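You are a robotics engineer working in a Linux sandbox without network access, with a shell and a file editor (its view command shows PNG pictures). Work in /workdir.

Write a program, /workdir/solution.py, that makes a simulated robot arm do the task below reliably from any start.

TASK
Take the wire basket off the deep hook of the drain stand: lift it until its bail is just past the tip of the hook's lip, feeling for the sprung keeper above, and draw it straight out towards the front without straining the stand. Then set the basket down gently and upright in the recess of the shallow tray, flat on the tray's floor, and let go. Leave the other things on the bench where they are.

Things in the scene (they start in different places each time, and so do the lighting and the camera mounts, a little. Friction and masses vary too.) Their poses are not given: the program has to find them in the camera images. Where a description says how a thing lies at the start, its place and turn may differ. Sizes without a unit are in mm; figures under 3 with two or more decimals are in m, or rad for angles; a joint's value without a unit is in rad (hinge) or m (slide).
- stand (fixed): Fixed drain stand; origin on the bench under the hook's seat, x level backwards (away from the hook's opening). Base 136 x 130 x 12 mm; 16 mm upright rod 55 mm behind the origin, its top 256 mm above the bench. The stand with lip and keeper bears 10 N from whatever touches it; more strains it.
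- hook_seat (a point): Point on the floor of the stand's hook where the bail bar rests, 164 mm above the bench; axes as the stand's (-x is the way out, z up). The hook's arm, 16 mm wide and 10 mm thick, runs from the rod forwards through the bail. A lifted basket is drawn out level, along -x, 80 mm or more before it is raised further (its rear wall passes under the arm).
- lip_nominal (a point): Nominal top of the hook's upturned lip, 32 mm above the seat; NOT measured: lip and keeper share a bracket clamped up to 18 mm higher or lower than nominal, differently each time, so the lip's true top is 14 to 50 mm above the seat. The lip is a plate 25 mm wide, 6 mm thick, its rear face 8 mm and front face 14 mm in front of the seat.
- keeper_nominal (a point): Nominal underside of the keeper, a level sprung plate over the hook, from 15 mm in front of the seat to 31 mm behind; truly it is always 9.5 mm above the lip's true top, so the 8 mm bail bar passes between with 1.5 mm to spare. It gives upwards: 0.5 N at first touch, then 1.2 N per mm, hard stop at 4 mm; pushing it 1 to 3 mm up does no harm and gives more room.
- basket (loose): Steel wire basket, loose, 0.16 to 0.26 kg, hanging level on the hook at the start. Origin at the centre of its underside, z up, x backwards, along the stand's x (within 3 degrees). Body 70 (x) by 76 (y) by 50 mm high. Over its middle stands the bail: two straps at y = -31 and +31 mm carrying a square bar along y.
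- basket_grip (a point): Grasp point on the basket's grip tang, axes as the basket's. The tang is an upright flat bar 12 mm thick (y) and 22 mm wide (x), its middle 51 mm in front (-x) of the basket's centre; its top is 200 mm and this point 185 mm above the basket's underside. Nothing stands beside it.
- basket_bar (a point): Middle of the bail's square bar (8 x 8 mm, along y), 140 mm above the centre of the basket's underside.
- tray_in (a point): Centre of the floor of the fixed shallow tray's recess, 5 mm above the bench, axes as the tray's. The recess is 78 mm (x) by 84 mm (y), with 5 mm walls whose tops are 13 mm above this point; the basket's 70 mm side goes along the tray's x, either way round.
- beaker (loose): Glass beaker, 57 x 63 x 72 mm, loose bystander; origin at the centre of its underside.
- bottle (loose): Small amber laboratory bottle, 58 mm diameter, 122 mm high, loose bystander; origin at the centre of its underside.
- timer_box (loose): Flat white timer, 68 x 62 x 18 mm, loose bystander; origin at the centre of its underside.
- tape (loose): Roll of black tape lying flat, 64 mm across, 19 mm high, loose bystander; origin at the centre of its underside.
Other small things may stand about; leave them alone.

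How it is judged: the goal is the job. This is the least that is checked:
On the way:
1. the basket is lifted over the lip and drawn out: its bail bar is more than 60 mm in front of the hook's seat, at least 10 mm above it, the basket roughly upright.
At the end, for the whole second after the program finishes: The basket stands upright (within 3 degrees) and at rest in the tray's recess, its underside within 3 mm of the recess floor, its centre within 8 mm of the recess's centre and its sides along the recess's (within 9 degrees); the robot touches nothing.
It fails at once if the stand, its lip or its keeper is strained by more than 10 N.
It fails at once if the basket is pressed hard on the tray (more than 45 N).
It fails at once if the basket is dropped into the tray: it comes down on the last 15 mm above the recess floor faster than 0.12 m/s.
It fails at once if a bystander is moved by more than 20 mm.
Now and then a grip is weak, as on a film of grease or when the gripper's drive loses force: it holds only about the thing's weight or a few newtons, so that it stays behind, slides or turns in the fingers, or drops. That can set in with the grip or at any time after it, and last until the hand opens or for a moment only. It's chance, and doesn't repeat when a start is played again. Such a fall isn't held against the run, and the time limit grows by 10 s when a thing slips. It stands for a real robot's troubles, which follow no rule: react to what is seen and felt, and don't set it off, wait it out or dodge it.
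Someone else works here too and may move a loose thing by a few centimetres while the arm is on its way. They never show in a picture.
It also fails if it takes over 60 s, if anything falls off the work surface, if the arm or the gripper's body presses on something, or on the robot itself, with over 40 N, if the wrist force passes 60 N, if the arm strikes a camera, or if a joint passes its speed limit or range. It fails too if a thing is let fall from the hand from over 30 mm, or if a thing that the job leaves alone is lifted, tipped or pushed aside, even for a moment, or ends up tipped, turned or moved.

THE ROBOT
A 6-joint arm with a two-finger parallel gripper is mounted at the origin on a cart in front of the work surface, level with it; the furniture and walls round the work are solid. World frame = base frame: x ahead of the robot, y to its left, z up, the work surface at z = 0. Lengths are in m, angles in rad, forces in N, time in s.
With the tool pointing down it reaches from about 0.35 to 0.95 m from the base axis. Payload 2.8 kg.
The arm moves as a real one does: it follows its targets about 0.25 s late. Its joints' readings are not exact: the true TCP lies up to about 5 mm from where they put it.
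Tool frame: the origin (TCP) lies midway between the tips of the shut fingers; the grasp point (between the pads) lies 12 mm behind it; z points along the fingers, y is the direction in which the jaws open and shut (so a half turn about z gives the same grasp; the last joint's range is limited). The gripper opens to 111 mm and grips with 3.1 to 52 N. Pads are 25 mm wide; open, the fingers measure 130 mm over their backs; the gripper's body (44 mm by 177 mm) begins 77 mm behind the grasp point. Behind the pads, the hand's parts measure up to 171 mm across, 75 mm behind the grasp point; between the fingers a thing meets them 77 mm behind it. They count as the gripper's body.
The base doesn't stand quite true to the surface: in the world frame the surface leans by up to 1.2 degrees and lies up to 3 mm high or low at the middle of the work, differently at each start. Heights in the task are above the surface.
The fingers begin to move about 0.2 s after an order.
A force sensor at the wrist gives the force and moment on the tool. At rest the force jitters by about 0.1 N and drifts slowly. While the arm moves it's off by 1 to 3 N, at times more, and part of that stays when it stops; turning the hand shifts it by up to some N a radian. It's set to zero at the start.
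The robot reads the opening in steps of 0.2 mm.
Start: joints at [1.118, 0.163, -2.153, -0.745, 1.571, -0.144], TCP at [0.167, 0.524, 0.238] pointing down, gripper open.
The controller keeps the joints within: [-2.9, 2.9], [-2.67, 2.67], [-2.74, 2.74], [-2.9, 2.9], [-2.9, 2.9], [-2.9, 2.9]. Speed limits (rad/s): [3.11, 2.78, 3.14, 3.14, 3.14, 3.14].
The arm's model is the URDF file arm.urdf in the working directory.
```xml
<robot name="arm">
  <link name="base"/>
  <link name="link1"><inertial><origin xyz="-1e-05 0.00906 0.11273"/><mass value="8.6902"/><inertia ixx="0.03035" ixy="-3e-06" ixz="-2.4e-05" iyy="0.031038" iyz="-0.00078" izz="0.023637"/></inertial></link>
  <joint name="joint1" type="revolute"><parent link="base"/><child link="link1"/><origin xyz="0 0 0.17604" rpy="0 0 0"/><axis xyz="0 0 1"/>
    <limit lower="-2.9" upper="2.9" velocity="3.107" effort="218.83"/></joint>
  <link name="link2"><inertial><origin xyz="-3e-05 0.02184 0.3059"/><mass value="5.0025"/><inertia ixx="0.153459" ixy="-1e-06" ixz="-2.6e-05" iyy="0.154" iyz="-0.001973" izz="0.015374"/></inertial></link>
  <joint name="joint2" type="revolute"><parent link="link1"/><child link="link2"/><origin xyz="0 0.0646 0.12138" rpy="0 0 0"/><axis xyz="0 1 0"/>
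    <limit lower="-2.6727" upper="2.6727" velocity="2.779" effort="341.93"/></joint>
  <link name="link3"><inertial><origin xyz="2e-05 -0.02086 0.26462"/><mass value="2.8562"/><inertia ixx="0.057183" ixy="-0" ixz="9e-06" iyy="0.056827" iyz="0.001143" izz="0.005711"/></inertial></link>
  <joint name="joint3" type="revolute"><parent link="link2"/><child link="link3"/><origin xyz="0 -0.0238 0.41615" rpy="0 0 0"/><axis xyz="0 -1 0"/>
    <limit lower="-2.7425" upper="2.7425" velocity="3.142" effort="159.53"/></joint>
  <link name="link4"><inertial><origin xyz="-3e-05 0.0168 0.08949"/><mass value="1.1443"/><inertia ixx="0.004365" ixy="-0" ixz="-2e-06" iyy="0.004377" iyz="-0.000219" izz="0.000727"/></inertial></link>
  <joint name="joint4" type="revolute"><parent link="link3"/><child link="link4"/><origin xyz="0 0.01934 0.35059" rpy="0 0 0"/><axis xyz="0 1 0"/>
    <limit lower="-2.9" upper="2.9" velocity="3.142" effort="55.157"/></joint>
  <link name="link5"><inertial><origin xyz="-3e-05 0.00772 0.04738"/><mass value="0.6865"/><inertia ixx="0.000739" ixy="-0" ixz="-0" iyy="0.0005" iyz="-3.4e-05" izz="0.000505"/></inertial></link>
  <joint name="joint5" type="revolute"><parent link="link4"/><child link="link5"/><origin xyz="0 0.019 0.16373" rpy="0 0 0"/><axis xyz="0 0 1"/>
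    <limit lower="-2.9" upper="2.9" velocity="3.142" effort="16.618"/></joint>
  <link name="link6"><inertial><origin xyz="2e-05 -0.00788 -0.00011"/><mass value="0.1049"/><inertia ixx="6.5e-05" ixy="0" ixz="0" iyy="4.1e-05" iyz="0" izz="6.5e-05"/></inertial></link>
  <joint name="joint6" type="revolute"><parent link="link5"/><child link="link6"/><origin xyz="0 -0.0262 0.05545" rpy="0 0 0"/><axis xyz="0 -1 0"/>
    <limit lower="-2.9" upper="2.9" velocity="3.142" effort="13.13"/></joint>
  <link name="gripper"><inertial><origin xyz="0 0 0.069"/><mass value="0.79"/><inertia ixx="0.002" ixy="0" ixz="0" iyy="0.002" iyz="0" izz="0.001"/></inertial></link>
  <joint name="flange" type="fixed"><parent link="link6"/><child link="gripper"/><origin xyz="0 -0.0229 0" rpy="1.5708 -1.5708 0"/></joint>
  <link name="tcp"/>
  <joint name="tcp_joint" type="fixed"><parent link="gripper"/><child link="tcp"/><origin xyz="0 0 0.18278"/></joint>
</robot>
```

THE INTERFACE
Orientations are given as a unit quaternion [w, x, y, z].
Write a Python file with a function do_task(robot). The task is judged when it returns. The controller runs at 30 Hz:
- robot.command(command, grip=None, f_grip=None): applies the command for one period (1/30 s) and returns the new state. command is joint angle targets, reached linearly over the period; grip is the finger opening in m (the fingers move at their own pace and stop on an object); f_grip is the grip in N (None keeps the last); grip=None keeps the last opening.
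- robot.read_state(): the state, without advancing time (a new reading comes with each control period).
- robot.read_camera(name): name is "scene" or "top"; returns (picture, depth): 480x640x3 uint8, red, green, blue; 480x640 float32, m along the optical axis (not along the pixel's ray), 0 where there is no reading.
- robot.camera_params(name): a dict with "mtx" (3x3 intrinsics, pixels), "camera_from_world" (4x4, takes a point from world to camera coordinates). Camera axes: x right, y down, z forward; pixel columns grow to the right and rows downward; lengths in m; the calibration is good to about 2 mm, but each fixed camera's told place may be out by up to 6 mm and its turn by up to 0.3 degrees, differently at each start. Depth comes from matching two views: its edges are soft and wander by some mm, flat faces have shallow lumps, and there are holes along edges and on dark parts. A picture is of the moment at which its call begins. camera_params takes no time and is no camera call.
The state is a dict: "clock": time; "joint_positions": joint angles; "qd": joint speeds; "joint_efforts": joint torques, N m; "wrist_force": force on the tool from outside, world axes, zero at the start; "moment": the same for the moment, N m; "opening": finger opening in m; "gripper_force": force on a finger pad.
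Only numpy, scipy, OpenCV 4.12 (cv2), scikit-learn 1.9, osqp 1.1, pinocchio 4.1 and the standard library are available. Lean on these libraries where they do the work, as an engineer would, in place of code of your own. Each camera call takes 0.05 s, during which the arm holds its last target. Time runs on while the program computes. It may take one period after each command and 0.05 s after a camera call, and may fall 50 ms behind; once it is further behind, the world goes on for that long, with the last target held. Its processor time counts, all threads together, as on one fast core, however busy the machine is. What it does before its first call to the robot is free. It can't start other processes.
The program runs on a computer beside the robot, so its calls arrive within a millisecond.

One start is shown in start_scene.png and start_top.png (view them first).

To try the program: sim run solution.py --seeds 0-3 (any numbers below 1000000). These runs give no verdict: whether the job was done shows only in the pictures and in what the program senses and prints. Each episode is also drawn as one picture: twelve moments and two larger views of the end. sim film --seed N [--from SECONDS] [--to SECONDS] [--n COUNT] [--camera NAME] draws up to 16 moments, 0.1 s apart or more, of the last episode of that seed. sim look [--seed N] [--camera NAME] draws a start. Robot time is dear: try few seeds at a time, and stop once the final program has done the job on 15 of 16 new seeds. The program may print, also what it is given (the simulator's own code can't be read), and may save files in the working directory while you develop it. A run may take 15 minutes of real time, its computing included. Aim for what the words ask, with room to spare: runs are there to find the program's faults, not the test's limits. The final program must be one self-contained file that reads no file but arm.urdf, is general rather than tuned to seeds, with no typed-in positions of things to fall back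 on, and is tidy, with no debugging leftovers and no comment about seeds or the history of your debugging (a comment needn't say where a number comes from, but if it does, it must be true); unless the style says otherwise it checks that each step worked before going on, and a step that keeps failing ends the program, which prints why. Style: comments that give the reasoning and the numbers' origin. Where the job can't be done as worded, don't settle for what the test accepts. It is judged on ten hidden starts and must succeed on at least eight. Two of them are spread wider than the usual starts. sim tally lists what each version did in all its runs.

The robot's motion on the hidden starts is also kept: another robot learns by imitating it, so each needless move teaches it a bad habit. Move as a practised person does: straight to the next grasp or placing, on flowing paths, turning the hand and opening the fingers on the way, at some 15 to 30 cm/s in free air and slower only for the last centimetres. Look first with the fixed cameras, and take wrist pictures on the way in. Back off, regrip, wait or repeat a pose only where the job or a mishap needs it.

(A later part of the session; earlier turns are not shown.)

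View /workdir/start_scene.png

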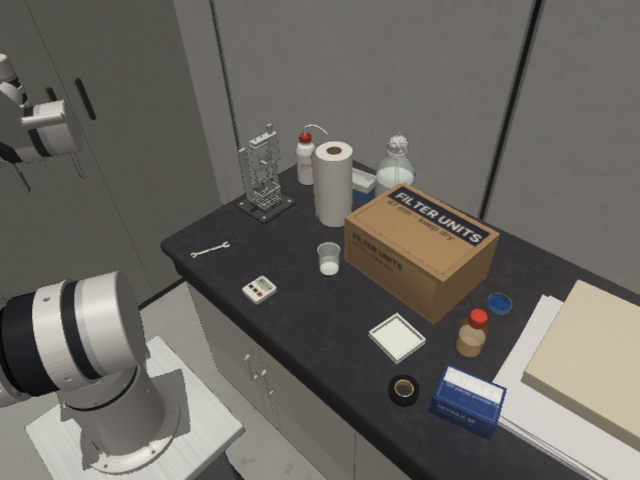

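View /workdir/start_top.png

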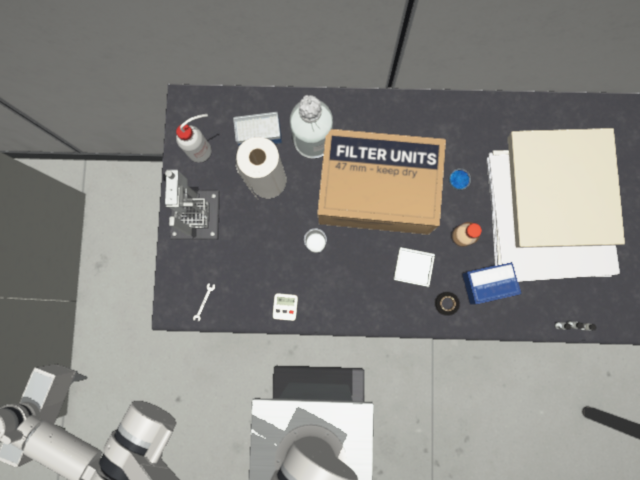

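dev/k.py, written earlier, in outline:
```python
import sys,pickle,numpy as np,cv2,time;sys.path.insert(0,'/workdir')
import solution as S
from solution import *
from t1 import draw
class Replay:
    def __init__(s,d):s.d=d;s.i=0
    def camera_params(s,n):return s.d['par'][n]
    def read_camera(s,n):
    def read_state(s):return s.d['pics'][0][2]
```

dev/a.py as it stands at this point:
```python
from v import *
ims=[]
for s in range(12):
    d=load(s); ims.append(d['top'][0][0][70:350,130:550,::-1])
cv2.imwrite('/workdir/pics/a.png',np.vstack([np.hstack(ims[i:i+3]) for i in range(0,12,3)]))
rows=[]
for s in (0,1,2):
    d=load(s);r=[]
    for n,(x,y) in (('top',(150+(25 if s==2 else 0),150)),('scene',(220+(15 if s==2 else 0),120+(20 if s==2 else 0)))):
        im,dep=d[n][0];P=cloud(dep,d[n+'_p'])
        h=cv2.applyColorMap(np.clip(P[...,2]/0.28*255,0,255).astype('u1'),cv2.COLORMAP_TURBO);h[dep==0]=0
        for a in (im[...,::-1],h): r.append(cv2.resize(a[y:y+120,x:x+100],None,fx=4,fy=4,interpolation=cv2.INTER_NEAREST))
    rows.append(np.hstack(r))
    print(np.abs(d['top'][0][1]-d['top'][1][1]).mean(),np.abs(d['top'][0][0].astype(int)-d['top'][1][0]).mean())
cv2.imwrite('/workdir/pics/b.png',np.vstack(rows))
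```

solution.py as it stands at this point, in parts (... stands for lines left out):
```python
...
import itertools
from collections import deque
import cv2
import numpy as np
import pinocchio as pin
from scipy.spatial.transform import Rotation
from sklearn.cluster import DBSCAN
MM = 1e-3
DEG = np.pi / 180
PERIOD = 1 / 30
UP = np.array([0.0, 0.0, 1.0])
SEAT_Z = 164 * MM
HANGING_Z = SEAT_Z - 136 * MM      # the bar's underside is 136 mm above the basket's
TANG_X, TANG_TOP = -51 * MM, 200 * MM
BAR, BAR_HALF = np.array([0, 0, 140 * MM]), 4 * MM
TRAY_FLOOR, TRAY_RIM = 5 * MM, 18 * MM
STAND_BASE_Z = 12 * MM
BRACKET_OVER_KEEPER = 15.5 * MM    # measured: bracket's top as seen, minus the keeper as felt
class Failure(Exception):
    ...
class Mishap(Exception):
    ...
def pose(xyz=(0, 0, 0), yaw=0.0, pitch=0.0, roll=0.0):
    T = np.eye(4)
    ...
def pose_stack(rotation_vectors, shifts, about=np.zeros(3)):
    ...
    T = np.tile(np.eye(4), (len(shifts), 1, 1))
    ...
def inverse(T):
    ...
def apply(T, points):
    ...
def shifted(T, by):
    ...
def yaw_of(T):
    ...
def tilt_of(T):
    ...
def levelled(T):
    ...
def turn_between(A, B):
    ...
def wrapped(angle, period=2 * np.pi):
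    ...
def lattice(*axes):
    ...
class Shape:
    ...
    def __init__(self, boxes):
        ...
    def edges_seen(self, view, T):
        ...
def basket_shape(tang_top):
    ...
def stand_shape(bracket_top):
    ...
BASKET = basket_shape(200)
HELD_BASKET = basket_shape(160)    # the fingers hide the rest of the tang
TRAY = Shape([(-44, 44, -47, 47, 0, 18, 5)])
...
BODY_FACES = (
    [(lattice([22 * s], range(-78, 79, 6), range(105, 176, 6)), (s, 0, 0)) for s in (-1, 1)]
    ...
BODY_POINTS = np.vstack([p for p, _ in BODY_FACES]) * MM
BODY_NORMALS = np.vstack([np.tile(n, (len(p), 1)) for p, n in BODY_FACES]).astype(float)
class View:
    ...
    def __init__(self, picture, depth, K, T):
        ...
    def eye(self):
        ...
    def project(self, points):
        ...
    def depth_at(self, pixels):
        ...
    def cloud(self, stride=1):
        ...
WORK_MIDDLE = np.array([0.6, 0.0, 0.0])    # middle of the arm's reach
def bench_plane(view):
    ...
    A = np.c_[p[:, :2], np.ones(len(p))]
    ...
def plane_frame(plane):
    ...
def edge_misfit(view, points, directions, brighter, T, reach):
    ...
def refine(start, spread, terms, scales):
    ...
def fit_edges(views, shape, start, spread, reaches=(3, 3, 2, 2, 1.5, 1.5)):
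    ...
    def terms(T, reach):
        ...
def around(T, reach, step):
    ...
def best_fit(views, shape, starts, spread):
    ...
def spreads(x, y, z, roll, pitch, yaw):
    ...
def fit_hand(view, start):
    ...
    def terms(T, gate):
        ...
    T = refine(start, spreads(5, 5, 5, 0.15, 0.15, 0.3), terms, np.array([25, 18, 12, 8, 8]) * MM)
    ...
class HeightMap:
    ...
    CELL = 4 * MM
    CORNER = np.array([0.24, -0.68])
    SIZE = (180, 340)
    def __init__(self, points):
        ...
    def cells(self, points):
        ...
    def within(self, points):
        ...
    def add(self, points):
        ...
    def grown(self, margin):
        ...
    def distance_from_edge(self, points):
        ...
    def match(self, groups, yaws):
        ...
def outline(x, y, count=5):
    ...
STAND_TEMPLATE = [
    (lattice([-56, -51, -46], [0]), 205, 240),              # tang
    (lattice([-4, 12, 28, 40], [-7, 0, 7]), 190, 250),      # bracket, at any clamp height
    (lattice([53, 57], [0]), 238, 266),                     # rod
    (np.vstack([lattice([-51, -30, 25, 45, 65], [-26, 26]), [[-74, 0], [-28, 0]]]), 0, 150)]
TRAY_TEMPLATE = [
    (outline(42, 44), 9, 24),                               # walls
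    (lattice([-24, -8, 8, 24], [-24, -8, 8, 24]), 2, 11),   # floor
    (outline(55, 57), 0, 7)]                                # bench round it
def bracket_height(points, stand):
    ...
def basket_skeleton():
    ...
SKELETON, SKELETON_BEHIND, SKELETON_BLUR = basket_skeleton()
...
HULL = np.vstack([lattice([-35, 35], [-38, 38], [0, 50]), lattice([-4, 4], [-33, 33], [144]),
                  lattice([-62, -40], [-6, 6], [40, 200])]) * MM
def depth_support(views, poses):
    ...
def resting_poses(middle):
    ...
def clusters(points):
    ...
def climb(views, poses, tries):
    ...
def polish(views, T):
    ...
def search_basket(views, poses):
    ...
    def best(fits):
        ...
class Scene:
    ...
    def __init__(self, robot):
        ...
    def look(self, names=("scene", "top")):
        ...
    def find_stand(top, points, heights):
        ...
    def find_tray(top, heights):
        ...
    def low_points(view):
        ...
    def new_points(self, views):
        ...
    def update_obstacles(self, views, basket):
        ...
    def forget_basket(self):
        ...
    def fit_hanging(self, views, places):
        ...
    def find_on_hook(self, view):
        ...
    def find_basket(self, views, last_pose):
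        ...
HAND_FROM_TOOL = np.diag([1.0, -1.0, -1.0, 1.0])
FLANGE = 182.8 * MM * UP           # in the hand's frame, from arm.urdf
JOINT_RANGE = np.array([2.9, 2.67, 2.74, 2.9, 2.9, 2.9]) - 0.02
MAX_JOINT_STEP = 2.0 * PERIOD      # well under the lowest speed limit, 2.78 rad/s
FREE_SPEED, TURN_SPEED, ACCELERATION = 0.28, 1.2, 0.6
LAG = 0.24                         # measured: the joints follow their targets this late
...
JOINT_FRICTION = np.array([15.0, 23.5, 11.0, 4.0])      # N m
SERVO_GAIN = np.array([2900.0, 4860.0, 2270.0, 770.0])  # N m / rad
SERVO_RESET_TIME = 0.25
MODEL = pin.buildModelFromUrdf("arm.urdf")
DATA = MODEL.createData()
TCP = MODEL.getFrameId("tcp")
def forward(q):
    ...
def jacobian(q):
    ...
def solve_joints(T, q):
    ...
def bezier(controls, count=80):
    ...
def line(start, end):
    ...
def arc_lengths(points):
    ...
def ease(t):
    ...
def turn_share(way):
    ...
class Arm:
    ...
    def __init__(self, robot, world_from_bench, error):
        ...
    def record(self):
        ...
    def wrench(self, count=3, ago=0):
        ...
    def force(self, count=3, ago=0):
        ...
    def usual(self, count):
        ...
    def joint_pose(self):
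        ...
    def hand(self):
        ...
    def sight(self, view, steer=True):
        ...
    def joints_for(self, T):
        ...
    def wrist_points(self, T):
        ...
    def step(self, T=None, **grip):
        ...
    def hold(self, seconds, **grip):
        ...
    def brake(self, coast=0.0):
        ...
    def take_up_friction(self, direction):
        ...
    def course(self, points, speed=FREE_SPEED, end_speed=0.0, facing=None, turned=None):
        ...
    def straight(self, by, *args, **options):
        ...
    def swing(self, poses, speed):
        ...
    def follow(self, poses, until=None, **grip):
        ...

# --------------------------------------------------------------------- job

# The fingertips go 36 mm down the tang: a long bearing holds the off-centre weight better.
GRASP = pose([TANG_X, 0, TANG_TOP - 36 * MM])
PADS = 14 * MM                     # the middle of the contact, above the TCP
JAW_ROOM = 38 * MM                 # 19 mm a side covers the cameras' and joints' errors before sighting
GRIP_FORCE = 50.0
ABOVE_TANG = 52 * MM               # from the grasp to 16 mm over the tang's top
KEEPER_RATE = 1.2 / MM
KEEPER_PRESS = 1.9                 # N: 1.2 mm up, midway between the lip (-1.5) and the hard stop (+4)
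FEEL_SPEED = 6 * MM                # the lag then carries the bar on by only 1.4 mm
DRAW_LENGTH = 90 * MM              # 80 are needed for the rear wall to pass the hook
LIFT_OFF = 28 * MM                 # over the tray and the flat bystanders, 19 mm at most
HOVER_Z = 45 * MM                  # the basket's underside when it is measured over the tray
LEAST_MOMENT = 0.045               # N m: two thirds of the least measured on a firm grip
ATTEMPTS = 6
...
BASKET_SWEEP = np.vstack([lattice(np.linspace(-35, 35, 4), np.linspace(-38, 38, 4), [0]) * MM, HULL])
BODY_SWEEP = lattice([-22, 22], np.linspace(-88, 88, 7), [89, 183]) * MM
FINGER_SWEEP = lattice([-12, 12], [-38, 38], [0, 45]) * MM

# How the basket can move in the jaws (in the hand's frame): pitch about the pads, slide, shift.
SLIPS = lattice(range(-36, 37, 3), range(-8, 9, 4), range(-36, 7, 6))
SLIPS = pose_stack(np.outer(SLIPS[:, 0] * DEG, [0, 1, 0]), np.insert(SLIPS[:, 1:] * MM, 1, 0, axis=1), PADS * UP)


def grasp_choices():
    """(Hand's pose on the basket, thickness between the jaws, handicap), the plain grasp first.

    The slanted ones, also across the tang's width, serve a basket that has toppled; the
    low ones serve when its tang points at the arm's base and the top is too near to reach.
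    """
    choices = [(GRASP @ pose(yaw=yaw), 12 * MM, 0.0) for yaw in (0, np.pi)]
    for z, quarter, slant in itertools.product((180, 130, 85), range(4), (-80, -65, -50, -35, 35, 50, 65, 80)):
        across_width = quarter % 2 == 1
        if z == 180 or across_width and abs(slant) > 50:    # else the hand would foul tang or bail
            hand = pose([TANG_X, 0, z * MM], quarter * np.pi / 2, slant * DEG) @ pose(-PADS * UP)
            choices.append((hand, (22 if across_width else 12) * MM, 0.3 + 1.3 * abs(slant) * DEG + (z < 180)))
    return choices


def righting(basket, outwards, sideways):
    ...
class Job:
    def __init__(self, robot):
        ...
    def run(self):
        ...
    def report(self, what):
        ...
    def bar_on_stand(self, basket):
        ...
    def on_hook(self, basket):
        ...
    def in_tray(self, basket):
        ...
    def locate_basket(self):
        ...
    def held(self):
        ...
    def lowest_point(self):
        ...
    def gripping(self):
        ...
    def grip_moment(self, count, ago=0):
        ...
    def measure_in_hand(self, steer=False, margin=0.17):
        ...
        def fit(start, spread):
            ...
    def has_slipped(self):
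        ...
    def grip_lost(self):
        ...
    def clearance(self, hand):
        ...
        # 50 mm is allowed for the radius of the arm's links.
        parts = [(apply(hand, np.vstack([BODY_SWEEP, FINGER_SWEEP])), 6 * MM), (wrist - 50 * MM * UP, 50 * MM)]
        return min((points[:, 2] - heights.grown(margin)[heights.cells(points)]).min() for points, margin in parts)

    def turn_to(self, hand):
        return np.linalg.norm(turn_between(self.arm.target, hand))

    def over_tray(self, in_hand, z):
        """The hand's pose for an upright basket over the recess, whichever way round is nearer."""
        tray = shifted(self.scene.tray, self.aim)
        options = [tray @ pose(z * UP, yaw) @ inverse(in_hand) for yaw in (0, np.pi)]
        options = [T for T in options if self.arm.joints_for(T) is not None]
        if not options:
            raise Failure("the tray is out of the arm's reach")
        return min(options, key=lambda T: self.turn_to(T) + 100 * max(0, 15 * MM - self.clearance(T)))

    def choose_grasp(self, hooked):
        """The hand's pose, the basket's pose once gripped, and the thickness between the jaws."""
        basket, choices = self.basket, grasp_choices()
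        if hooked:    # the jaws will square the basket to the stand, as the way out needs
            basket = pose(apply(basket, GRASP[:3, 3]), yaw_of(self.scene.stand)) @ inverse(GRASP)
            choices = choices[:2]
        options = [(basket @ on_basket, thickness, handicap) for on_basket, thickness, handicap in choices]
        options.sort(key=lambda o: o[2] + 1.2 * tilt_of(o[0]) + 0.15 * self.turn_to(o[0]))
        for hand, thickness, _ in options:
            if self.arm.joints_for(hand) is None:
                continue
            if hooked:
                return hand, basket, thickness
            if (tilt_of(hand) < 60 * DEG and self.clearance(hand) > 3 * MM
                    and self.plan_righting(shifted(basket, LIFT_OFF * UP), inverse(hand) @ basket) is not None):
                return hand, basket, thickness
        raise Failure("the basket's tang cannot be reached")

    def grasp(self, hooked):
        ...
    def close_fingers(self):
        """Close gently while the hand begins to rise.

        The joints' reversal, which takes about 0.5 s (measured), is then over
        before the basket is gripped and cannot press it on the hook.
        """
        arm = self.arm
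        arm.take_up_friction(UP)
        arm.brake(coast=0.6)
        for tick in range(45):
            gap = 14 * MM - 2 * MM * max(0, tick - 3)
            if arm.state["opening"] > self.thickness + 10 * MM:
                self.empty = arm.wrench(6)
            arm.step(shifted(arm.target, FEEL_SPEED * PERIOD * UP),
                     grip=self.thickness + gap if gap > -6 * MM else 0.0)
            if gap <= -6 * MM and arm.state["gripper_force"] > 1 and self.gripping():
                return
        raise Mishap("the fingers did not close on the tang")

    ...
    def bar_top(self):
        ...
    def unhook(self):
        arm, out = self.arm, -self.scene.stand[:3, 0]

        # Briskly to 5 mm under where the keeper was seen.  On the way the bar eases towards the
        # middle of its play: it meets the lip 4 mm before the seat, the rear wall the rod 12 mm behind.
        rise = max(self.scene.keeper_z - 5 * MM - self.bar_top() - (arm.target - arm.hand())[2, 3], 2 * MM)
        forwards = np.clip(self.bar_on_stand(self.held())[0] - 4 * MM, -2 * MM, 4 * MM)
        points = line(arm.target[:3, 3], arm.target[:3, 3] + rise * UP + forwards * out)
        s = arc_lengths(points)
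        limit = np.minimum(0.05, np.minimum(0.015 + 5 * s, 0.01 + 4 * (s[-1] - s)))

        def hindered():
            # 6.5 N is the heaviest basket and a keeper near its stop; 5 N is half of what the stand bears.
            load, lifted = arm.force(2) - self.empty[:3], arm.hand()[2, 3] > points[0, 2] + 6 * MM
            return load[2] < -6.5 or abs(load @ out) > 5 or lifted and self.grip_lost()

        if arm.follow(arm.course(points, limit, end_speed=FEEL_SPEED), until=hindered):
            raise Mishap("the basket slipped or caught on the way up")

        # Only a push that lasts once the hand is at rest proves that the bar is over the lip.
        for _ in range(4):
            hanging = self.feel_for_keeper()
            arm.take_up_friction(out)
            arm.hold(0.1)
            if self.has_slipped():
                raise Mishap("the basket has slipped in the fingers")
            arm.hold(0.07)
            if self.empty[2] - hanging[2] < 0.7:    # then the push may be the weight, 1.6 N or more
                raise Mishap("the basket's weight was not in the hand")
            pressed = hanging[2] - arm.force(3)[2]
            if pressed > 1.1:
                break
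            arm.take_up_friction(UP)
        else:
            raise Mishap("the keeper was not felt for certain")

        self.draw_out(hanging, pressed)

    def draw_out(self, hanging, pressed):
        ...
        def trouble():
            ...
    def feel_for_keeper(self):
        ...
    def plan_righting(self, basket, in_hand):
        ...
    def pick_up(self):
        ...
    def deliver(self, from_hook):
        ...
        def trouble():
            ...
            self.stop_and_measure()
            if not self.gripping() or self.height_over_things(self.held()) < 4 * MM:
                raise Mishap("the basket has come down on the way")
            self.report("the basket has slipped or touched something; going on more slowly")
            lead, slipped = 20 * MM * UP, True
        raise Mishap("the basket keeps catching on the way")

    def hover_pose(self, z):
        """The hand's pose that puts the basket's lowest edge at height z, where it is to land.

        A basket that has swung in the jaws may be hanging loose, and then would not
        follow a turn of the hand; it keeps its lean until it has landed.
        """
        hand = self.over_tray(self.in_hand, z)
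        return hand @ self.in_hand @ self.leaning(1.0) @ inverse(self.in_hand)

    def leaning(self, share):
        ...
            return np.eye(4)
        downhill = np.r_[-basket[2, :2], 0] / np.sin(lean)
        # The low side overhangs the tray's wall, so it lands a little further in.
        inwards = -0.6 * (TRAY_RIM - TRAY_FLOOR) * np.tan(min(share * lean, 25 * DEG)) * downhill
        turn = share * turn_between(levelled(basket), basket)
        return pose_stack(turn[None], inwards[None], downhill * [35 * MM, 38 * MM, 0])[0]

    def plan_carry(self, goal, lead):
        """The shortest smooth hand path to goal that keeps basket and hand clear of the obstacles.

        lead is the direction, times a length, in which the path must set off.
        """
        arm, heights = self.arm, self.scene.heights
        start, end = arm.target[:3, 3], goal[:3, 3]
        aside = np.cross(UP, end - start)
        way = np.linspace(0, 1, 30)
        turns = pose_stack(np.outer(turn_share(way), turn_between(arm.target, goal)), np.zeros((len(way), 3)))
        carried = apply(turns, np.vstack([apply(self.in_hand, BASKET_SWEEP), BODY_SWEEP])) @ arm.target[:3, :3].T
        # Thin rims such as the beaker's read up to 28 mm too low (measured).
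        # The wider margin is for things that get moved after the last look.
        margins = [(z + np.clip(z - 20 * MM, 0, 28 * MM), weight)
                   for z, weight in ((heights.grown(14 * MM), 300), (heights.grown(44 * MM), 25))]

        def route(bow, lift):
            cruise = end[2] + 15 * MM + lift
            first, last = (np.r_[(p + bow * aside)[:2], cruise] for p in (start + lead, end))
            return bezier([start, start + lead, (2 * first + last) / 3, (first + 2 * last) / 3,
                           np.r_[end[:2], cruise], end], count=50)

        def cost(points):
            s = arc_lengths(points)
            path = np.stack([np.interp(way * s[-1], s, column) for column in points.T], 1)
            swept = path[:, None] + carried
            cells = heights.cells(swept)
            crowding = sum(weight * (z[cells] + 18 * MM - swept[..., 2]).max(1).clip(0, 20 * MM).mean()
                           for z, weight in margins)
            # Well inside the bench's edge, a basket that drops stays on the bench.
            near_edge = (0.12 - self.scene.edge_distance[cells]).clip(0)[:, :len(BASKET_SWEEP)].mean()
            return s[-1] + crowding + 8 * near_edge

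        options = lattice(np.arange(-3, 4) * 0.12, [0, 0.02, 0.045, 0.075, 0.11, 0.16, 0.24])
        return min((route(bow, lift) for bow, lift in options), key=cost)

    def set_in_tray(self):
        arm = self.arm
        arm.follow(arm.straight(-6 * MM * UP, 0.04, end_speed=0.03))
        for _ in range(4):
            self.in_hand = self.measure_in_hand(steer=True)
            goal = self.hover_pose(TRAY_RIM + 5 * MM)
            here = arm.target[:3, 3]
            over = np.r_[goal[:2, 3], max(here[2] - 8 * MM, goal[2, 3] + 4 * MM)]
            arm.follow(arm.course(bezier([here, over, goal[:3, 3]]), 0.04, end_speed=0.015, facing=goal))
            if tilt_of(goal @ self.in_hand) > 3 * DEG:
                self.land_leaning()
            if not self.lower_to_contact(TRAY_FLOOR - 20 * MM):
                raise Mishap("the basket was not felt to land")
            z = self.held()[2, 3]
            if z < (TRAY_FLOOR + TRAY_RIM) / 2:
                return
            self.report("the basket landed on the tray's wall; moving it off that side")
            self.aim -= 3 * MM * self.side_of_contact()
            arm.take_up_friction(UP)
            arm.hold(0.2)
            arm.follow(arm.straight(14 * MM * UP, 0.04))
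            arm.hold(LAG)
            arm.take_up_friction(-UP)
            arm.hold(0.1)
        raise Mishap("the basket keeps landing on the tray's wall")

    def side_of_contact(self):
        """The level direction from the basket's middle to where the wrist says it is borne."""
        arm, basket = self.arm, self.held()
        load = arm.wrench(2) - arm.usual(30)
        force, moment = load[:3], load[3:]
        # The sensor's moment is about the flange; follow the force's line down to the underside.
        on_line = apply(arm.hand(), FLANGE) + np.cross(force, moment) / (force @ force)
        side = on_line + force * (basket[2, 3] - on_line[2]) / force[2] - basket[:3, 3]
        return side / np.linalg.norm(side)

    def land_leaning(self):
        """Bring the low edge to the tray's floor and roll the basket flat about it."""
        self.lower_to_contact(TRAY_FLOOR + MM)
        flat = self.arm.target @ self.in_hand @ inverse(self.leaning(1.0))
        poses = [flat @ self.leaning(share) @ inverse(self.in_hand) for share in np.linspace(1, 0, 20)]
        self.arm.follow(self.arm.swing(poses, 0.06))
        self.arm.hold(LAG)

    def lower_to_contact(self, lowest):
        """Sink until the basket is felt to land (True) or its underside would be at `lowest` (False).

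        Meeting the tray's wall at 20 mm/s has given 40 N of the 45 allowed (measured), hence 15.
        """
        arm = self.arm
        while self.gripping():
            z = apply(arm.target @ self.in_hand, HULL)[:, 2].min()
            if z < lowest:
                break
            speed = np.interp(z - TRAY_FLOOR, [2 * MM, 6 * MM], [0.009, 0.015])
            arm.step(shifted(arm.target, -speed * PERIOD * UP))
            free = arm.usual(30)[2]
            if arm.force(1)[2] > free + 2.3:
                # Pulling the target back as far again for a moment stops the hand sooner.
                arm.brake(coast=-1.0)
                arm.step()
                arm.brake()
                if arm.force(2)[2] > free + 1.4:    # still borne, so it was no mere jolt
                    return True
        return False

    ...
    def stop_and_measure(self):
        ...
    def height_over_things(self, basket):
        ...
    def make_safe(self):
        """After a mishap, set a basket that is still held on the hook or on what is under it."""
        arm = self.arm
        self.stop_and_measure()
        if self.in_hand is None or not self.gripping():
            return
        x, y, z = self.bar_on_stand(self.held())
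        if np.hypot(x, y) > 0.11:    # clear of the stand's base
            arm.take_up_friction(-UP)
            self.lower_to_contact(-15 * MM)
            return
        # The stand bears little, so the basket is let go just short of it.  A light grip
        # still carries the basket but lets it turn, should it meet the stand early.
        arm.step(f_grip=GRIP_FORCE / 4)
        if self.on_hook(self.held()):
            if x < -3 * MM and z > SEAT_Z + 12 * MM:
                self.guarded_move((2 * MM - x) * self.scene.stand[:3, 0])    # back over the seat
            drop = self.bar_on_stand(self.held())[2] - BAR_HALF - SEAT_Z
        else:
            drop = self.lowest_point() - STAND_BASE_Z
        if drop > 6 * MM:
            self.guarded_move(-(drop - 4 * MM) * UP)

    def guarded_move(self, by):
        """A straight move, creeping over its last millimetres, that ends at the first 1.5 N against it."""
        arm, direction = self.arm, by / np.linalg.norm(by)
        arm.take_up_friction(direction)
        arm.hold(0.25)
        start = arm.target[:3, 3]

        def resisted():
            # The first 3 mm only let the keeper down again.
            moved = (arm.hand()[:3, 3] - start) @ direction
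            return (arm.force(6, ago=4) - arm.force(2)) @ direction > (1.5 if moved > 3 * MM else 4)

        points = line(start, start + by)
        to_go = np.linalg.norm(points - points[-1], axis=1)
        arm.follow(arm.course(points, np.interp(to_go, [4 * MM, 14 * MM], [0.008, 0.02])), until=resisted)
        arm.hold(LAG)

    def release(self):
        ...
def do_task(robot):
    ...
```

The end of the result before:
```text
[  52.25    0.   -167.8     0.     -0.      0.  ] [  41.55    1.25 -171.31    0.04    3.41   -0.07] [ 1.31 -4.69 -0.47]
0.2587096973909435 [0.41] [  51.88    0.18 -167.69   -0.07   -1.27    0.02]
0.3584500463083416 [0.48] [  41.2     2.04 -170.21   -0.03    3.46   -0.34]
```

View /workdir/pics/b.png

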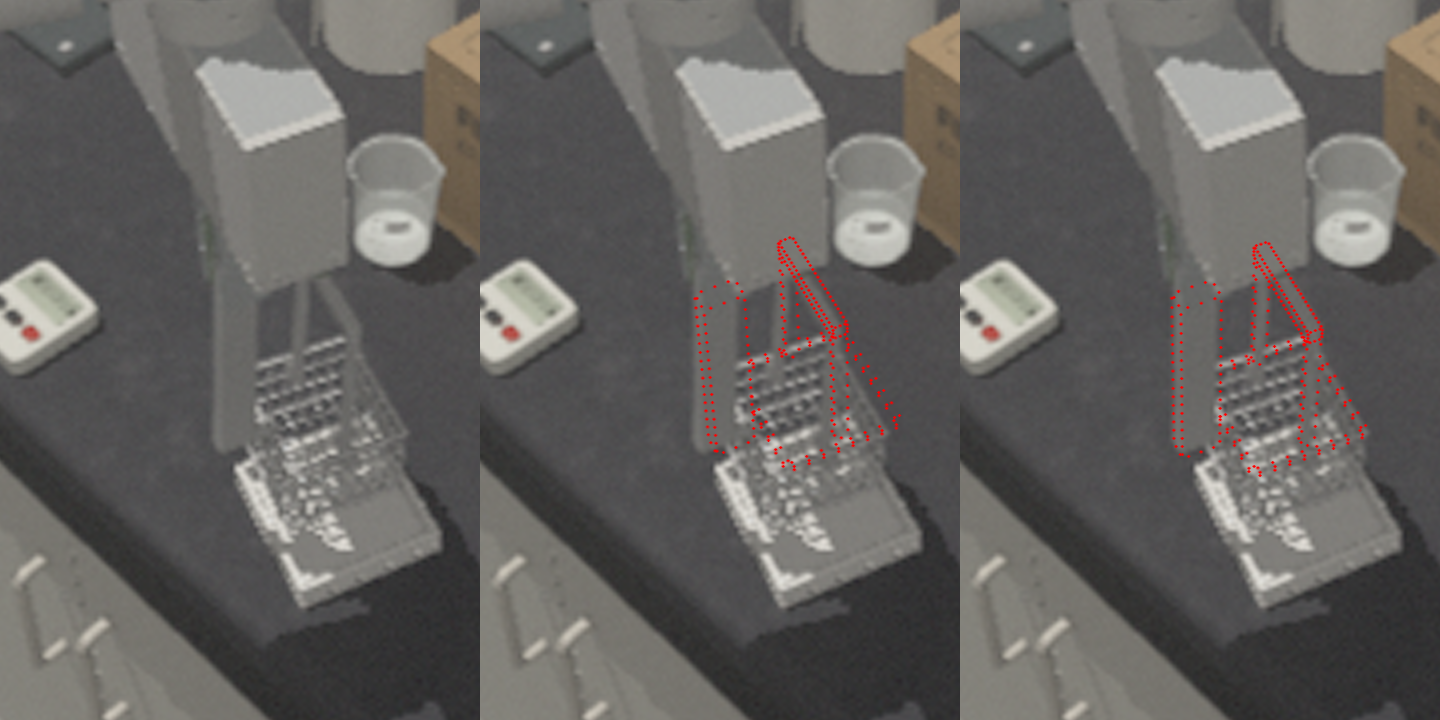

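```bash
cd /workdir/dev && python - <<'E'
from k import *
import solution as S,glob
S.JOINT_RANGE=np.ones(6)*9
q0=np.array([-0.53,-0.18,-2.64,-0.91,1.56,-0.19])
for tilt in (-10,-4,0,4,8):
    print(tilt,[ (r,round(float(solve_joints(pose([r,0,.005])@pose(pitch=0)@pose([0,0,.178])@pose(pitch=tilt*DEG)@pose(-PADS*UP),q0)[2]),2)) for r in (.32,.34,.35,.36,.38,.40,.42)])
seen={}
for f in sorted(glob.glob('../data/r*.pkl')):
    try:T=pickle.load(open(f,'rb'))['scene']['tray']
    except Exception:continue
    seen[tuple(T[:2,3].round(2))]=T
R=np.array([[*T[:2,3],wrapped(yaw_of(T),np.pi)/DEG,np.linalg.norm(apply(pose(T[:3,3],wrapped(yaw_of(T),np.pi)),np.array([-.051,0,0]))[:2])] for T in seen.values()])
np.set_printoptions(precision=3);print(len(R),R.min(0),R.max(0));print(R[np.argsort(R[:,3])][:10])
E
```

```text
-10 [(0.32, -3.0), (0.34, -2.95), (0.35, -2.92), (0.36, -2.89), (0.38, -2.84), (0.4, -2.78), (0.42, -2.73)]
-4 [(0.32, -2.89), (0.34, -2.84), (0.35, -2.82), (0.36, -2.8), (0.38, -2.75), (0.4, -2.7), (0.42, -2.65)]
0 [(0.32, -2.82), (0.34, -2.78), (0.35, -2.76), (0.36, -2.73), (0.38, -2.69), (0.4, -2.64), (0.42, -2.59)]
4 [(0.32, -2.76), (0.34, -2.72), (0.35, -2.7), (0.36, -2.67), (0.38, -2.63), (0.4, -2.58), (0.42, -2.53)]
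8 [(0.32, -2.7), (0.34, -2.66), (0.35, -2.63), (0.36, -2.61), (0.38, -2.56), (0.4, -2.52), (0.42, -2.47)]
50 [  0.405  -0.302 -28.691   0.374] [ 0.527 -0.022 17.066  0.535]
[[  0.413  -0.099  -7.607   0.374]
 [  0.407  -0.142 -19.691   0.38 ]
 [  0.41   -0.147 -14.618   0.384]
 [  0.434  -0.031  12.018   0.386]
 [  0.405  -0.161  14.842   0.396]
 [  0.443  -0.05  -19.691   0.397]
 [  0.42   -0.127  15.853   0.397]
 [  0.411  -0.197  -4.537   0.409]
 [  0.445  -0.102  16.666   0.413]
 [  0.41   -0.189  17.066   0.414]]
```

```bash
cd /workdir && cp solution.py dev/sol_before2.py && python - <<'E'
s=open('solution.py').read()
def rep(a,b):
    global s
    assert s.count(a)==1,a
    s=s.replace(a,b)
def between(a,b,new):
    global s
    i=s.index(a);j=s.index(b,i);s=s[:i]+new+s[j:]

rep('''GRIP_FORCE = 50.0
''','''GRIP_FORCE = 50.0
LIGHT_GRIP = 12.5                  # still carries the basket, but lets it turn at about 0.2 N m (measured)
''')
rep('''def grasp_choices():
    """(Hand's pose on the basket, thickness between the jaws, handicap), the plain grasp first.

    The slanted ones, also across the tang's width, serve a basket that has toppled; the
    low ones serve when its tang points at the arm's base and the top is too near to reach.
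    """
    choices = [(GRASP @ pose(yaw=yaw), 12 * MM, 0.0) for yaw in (0, np.pi)]
''','''def top_grasps(lean):
    """The hand's two poses on the basket for the plain grasp, leaning back towards the bail by lean."""
    return [GRASP @ pose(PADS * UP, pitch=lean) @ pose(-PADS * UP, yaw) for yaw in (0, np.pi)]


def grasp_choices(lean):
    """(Hand's pose on the basket, thickness between the jaws, handicap), the plain grasp first.

    The slanted ones, also across the tang's width, serve a basket that has toppled; the
    low ones serve when its tang points at the arm's base and the top is too near to reach.
    """
    choices = [(hand, 12 * MM, 0.0) for hand in top_grasps(lean)]
''')
between('''    def over_tray(self, in_hand, z):''','''    def choose_grasp(''','''    def places_in_tray(self):
        """The basket's two poses on the tray's floor, the one with its tang towards the arm first."""
        places = [shifted(self.scene.tray, self.aim) @ pose(TRAY_FLOOR * UP, yaw) for yaw in (0, np.pi)]
        return sorted(places, key=lambda T: -T[:3, 0] @ T[:3, 3])

    def lean_for_tray(self):
        """How far the hand must lean back on the tang, so that the elbow can fold to a tray near the base.

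        Each 4 degrees move the wrist out by 23 mm; at 12 the fingers are still 15 mm from the stand's bracket.
        """
        place = self.places_in_tray()[0]
        for lean in np.array([0, 4, 8, 12]) * DEG:
            if any(self.arm.wrist_points(place @ hand) is not None for hand in top_grasps(lean)):
                return lean
        return 0.0    # the basket will have to go in the other way round

''')
rep("basket, choices = self.basket, grasp_choices()","basket, choices = self.basket, grasp_choices(self.lean_for_tray())")

between('''        def hindered():''','''        # Only a push that lasts''','''        def caught():
            # A slip needs no braking, which would only push the slipped basket back down on the hook.
            if arm.hand()[2, 3] > points[0, 2] + 6 * MM and self.grip_lost():
                raise Mishap("the basket has slipped in the fingers")
            # 6.5 N is the heaviest basket and a keeper near its stop; 5 N is half of what the stand bears.
            load = arm.force(2) - self.empty[:3]
            return load[2] < -6.5 or abs(load @ out) > 5

        if arm.follow(arm.course(points, limit, end_speed=FEEL_SPEED), until=caught):
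            raise Mishap("the basket caught on the way up")

''')

between('''    def hover_pose(self, z):''','''    def plan_carry(''','''    def landing_place(self):
        """The basket's pose on the tray's floor, whichever way round is nearer for the hand as it leans now."""
        turn = self.in_hand[:3, :3] @ self.turn_upright()
        squared = pose_stack(turn[None], np.zeros((1, 3)), PADS * UP)[0] @ self.in_hand
        options = [(place, place @ inverse(squared)) for place in self.places_in_tray()]
        options = [(place, hand) for place, hand in options if self.arm.joints_for(hand) is not None]
        if not options:
            raise Failure("the tray is out of the arm's reach")
        return min(options, key=lambda o: self.turn_to(o[1]) + 100 * max(0, 15 * MM - self.clearance(o[1])))[0]

    def can_hold_flat(self):
        """Whether the arm reaches the hand's pose that has the basket flat on the tray, and 5 mm lower."""
        return self.arm.joints_for(shifted(self.landing_place(), -5 * MM * UP) @ inverse(self.in_hand)) is not None

    def hover_pose(self, z):
        """The hand's pose that puts the basket's lowest edge at height z, where it is to land.

        A basket that has swung far in the jaws may be hanging loose, and then would not
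        follow a turn of the hand; it keeps its lean until it has landed.
        """
        basket = shifted(self.landing_place(), (z - TRAY_FLOOR) * UP)
        if tilt_of(self.arm.target @ self.in_hand) > 6 * DEG or not self.can_hold_flat():
            basket = basket @ self.leaning(1.0)
        return basket @ inverse(self.in_hand)

    def turn_upright(self):
        """The rotation vector, in the held basket's axes, that would turn it upright."""
        basket = self.arm.target @ self.in_hand
        return turn_between(basket, levelled(basket))

    def leaning(self, share):
        """The basket's pose relative to its upright one, with a share of its present lean on its low edge."""
        turn = -self.turn_upright()
        lean = np.linalg.norm(turn)
        if lean < DEG:
            return np.eye(4)
        downhill = np.cross(turn, UP) / lean
        # The low side overhangs the tray's wall, so it lands a little further in.
        inwards = -0.6 * (TRAY_RIM - TRAY_FLOOR) * np.tan(min(share * lean, 25 * DEG)) * downhill
        return pose_stack(share * turn[None], inwards[None], downhill * [35 * MM, 38 * MM, 0])[0]

''')

between('''            if tilt_of(goal @ self.in_hand) > 3 * DEG:''','''            arm.take_up_friction(UP)
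            arm.hold(0.2)''','''            if self.land():
                return
''')
rep('''        raise Mishap("the basket keeps landing on the tray's wall")

''','''        raise Mishap("the basket keeps landing on the tray's wall")

    def land(self):
        """Put the basket down from just over the tray; returns whether it is on the recess's floor."""
        arm, leans = self.arm, tilt_of(self.arm.target @ self.in_hand) > DEG
        rolls = leans and self.can_hold_flat()
        if rolls:    # the low edge goes to the floor, and the hand rolls the basket flat about it
            self.lower_to_contact(TRAY_FLOOR + MM)
            arm.follow(arm.swing(self.rolling_flat(), 0.06))
            arm.hold(LAG)
        if not self.lower_to_contact(TRAY_FLOOR - 20 * MM):
            raise Mishap("the basket was not felt to land")
        if self.lowest_point() > (TRAY_FLOOR + TRAY_RIM) / 2:
            self.report("the basket landed on the tray's wall; moving it off that side")
            self.aim -= 3 * MM * self.side_of_contact()
            return False
        return rolls or not leans or self.press_flat()

''')
between('''    def land_leaning(self):''','''    def lower_to_contact(''','''    def rolling_flat(self):
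        """Hand poses that roll the leaning basket flat about its low edge."""
        flat = self.arm.target @ self.in_hand @ inverse(self.leaning(1.0))
        return np.array([flat @ self.leaning(share) @ inverse(self.in_hand) for share in np.linspace(1, 0, 20)])

    def press_flat(self):
        """Roll the basket flat without leaning the hand; returns whether it then sits in the recess.

        The pads follow their arc while the tang turns in a light grip.  They sink
        2 mm more, which keeps the low edge from sliding on the floor.
        """
        arm, hands = self.arm, self.rolling_flat()
        pads = apply(hands, PADS * UP[None])[:, 0]
        points = arm.target[:3, 3] + pads - pads[0] - np.outer(np.linspace(0, 2 * MM, len(pads)), UP)
        arm.hold(LAG, f_grip=LIGHT_GRIP)
        arm.follow(arm.course(points, 0.04))
        self.in_hand = inverse(arm.target) @ hands[-1] @ self.in_hand
        arm.step(f_grip=GRIP_FORCE)
        self.stop_and_measure()
        return self.in_tray(self.held())

''')
between('''        x, y, z = self.bar_on_stand(self.held())
        if np.hypot(x, y) > 0.11''','''    def guarded_move(''','''        x, y, z = self.bar_on_stand(self.held())
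        if np.hypot(x, y) > 0.11:    # clear of the stand's base
            arm.take_up_friction(-UP)
            self.lower_to_contact(-15 * MM)
            return
        # The stand bears little, so the basket is let go just short of it, and
        # from a light grip that lets it turn, should it meet the stand early.
        arm.step(f_grip=LIGHT_GRIP)
        if self.on_hook(self.held()):
            if x < -3 * MM and z > SEAT_Z + 12 * MM:
                self.guarded_move((2 * MM - x) * self.scene.stand[:3, 0])    # back over the seat
            drop = self.bar_on_stand(arm.target @ self.in_hand)[2] - BAR_HALF - SEAT_Z
        else:
            drop = self.lowest_point() - STAND_BASE_Z
        if drop > 8 * MM:
            self.guarded_move(-(drop - 5 * MM) * UP)

''')
open('solution.py','w').write(s)
E
grep -n "over_tray\|land_leaning" solution.py; awk 'length>119' solution.py; sed -n '/def set_in_tray/,/def lower_to_contact/p' solution.py; cat dev/fault.py
```

```text
    def set_in_tray(self):
        arm = self.arm
        arm.follow(arm.straight(-6 * MM * UP, 0.04, end_speed=0.03))
        for _ in range(4):
            self.in_hand = self.measure_in_hand(steer=True)
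            goal = self.hover_pose(TRAY_RIM + 5 * MM)
            here = arm.target[:3, 3]
            over = np.r_[goal[:2, 3], max(here[2] - 8 * MM, goal[2, 3] + 4 * MM)]
            arm.follow(arm.course(bezier([here, over, goal[:3, 3]]), 0.04, end_speed=0.015, facing=goal))
            if self.land():
                return
            arm.take_up_friction(UP)
            arm.hold(0.2)
            arm.follow(arm.straight(14 * MM * UP, 0.04))
            arm.hold(LAG)
            arm.take_up_friction(-UP)
            arm.hold(0.1)
        raise Mishap("the basket keeps landing on the tray's wall")

    def land(self):
        """Put the basket down from just over the tray; returns whether it is on the recess's floor."""
        arm, leans = self.arm, tilt_of(self.arm.target @ self.in_hand) > DEG
        rolls = leans and self.can_hold_flat()
        if rolls:    # the low edge goes to the floor, and the hand rolls the basket flat about it
            self.lower_to_contact(TRAY_FLOOR + MM)
            arm.follow(arm.swing(self.rolling_flat(), 0.06))
            arm.hold(LAG)
        if not self.lower_to_contact(TRAY_FLOOR - 20 * MM):
            raise Mishap("the basket was not felt to land")
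        if self.lowest_point() > (TRAY_FLOOR + TRAY_RIM) / 2:
            self.report("the basket landed on the tray's wall; moving it off that side")
            self.aim -= 3 * MM * self.side_of_contact()
            return False
        return rolls or not leans or self.press_flat()

    def side_of_contact(self):
        """The level direction from the basket's middle to where the wrist says it is borne."""
        arm, basket = self.arm, self.held()
        load = arm.wrench(2) - arm.usual(30)
        force, moment = load[:3], load[3:]
        # The sensor's moment is about the flange; follow the force's line down to the underside.
        on_line = apply(arm.hand(), FLANGE) + np.cross(force, moment) / (force @ force)
        side = on_line + force * (basket[2, 3] - on_line[2]) / force[2] - basket[:3, 3]
        return side / np.linalg.norm(side)

    def rolling_flat(self):
        """Hand poses that roll the leaning basket flat about its low edge."""
        flat = self.arm.target @ self.in_hand @ inverse(self.leaning(1.0))
        return np.array([flat @ self.leaning(share) @ inverse(self.in_hand) for share in np.linspace(1, 0, 20)])

    def press_flat(self):
        """Roll the basket flat without leaning the hand; returns whether it then sits in the recess.

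        The pads follow their arc while the tang turns in a light grip.  They sink
        2 mm more, which keeps the low edge from sliding on the floor.
        """
        arm, hands = self.arm, self.rolling_flat()
        pads = apply(hands, PADS * UP[None])[:, 0]
        points = arm.target[:3, 3] + pads - pads[0] - np.outer(np.linspace(0, 2 * MM, len(pads)), UP)
        arm.hold(LAG, f_grip=LIGHT_GRIP)
        arm.follow(arm.course(points, 0.04))
        self.in_hand = inverse(arm.target) @ hands[-1] @ self.in_hand
        arm.step(f_grip=GRIP_FORCE)
        self.stop_and_measure()
        return self.in_tray(self.held())

    def lower_to_contact(self, lowest):
# development only: imitates a weak grip, to exercise the recoveries
import sys,json;sys.path.insert(0,'/workdir/dev')
from wrap import *
class Fault(Log):
    t0=None;over=False;want=(None,None)
    def hook(s,tag,k):
        where,delay,kind,dur=json.load(open('/workdir/dev/fault.json')) if not hasattr(s,'cfg') else s.cfg;s.cfg=(where,delay,kind,dur)
        s.want=(k.get('grip') if k.get('grip') is not None else s.want[0],k.get('f_grip') or s.want[1])
        t=s.log[-1]['clock'] if s.log else 0
        if kind==0 and dur<.7:S.HOVER_Z=.045 if s.over else .13
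        if s.t0 is None and tag==where:s.t0=t+delay
        if s.t0 is None or t<s.t0 or s.over:return k
        if t>s.t0+dur or s.want[0]>.02:
            s.over=True;return dict(grip=s.want[0],f_grip=s.want[1])
        if kind==0:return dict(f_grip=3.1) if t<s.t0+dur-.4 else dict(grip=.017)
        return dict(f_grip=kind) if kind>1 else dict(grip=kind)
def do_task(robot): run(Fault(robot))
```

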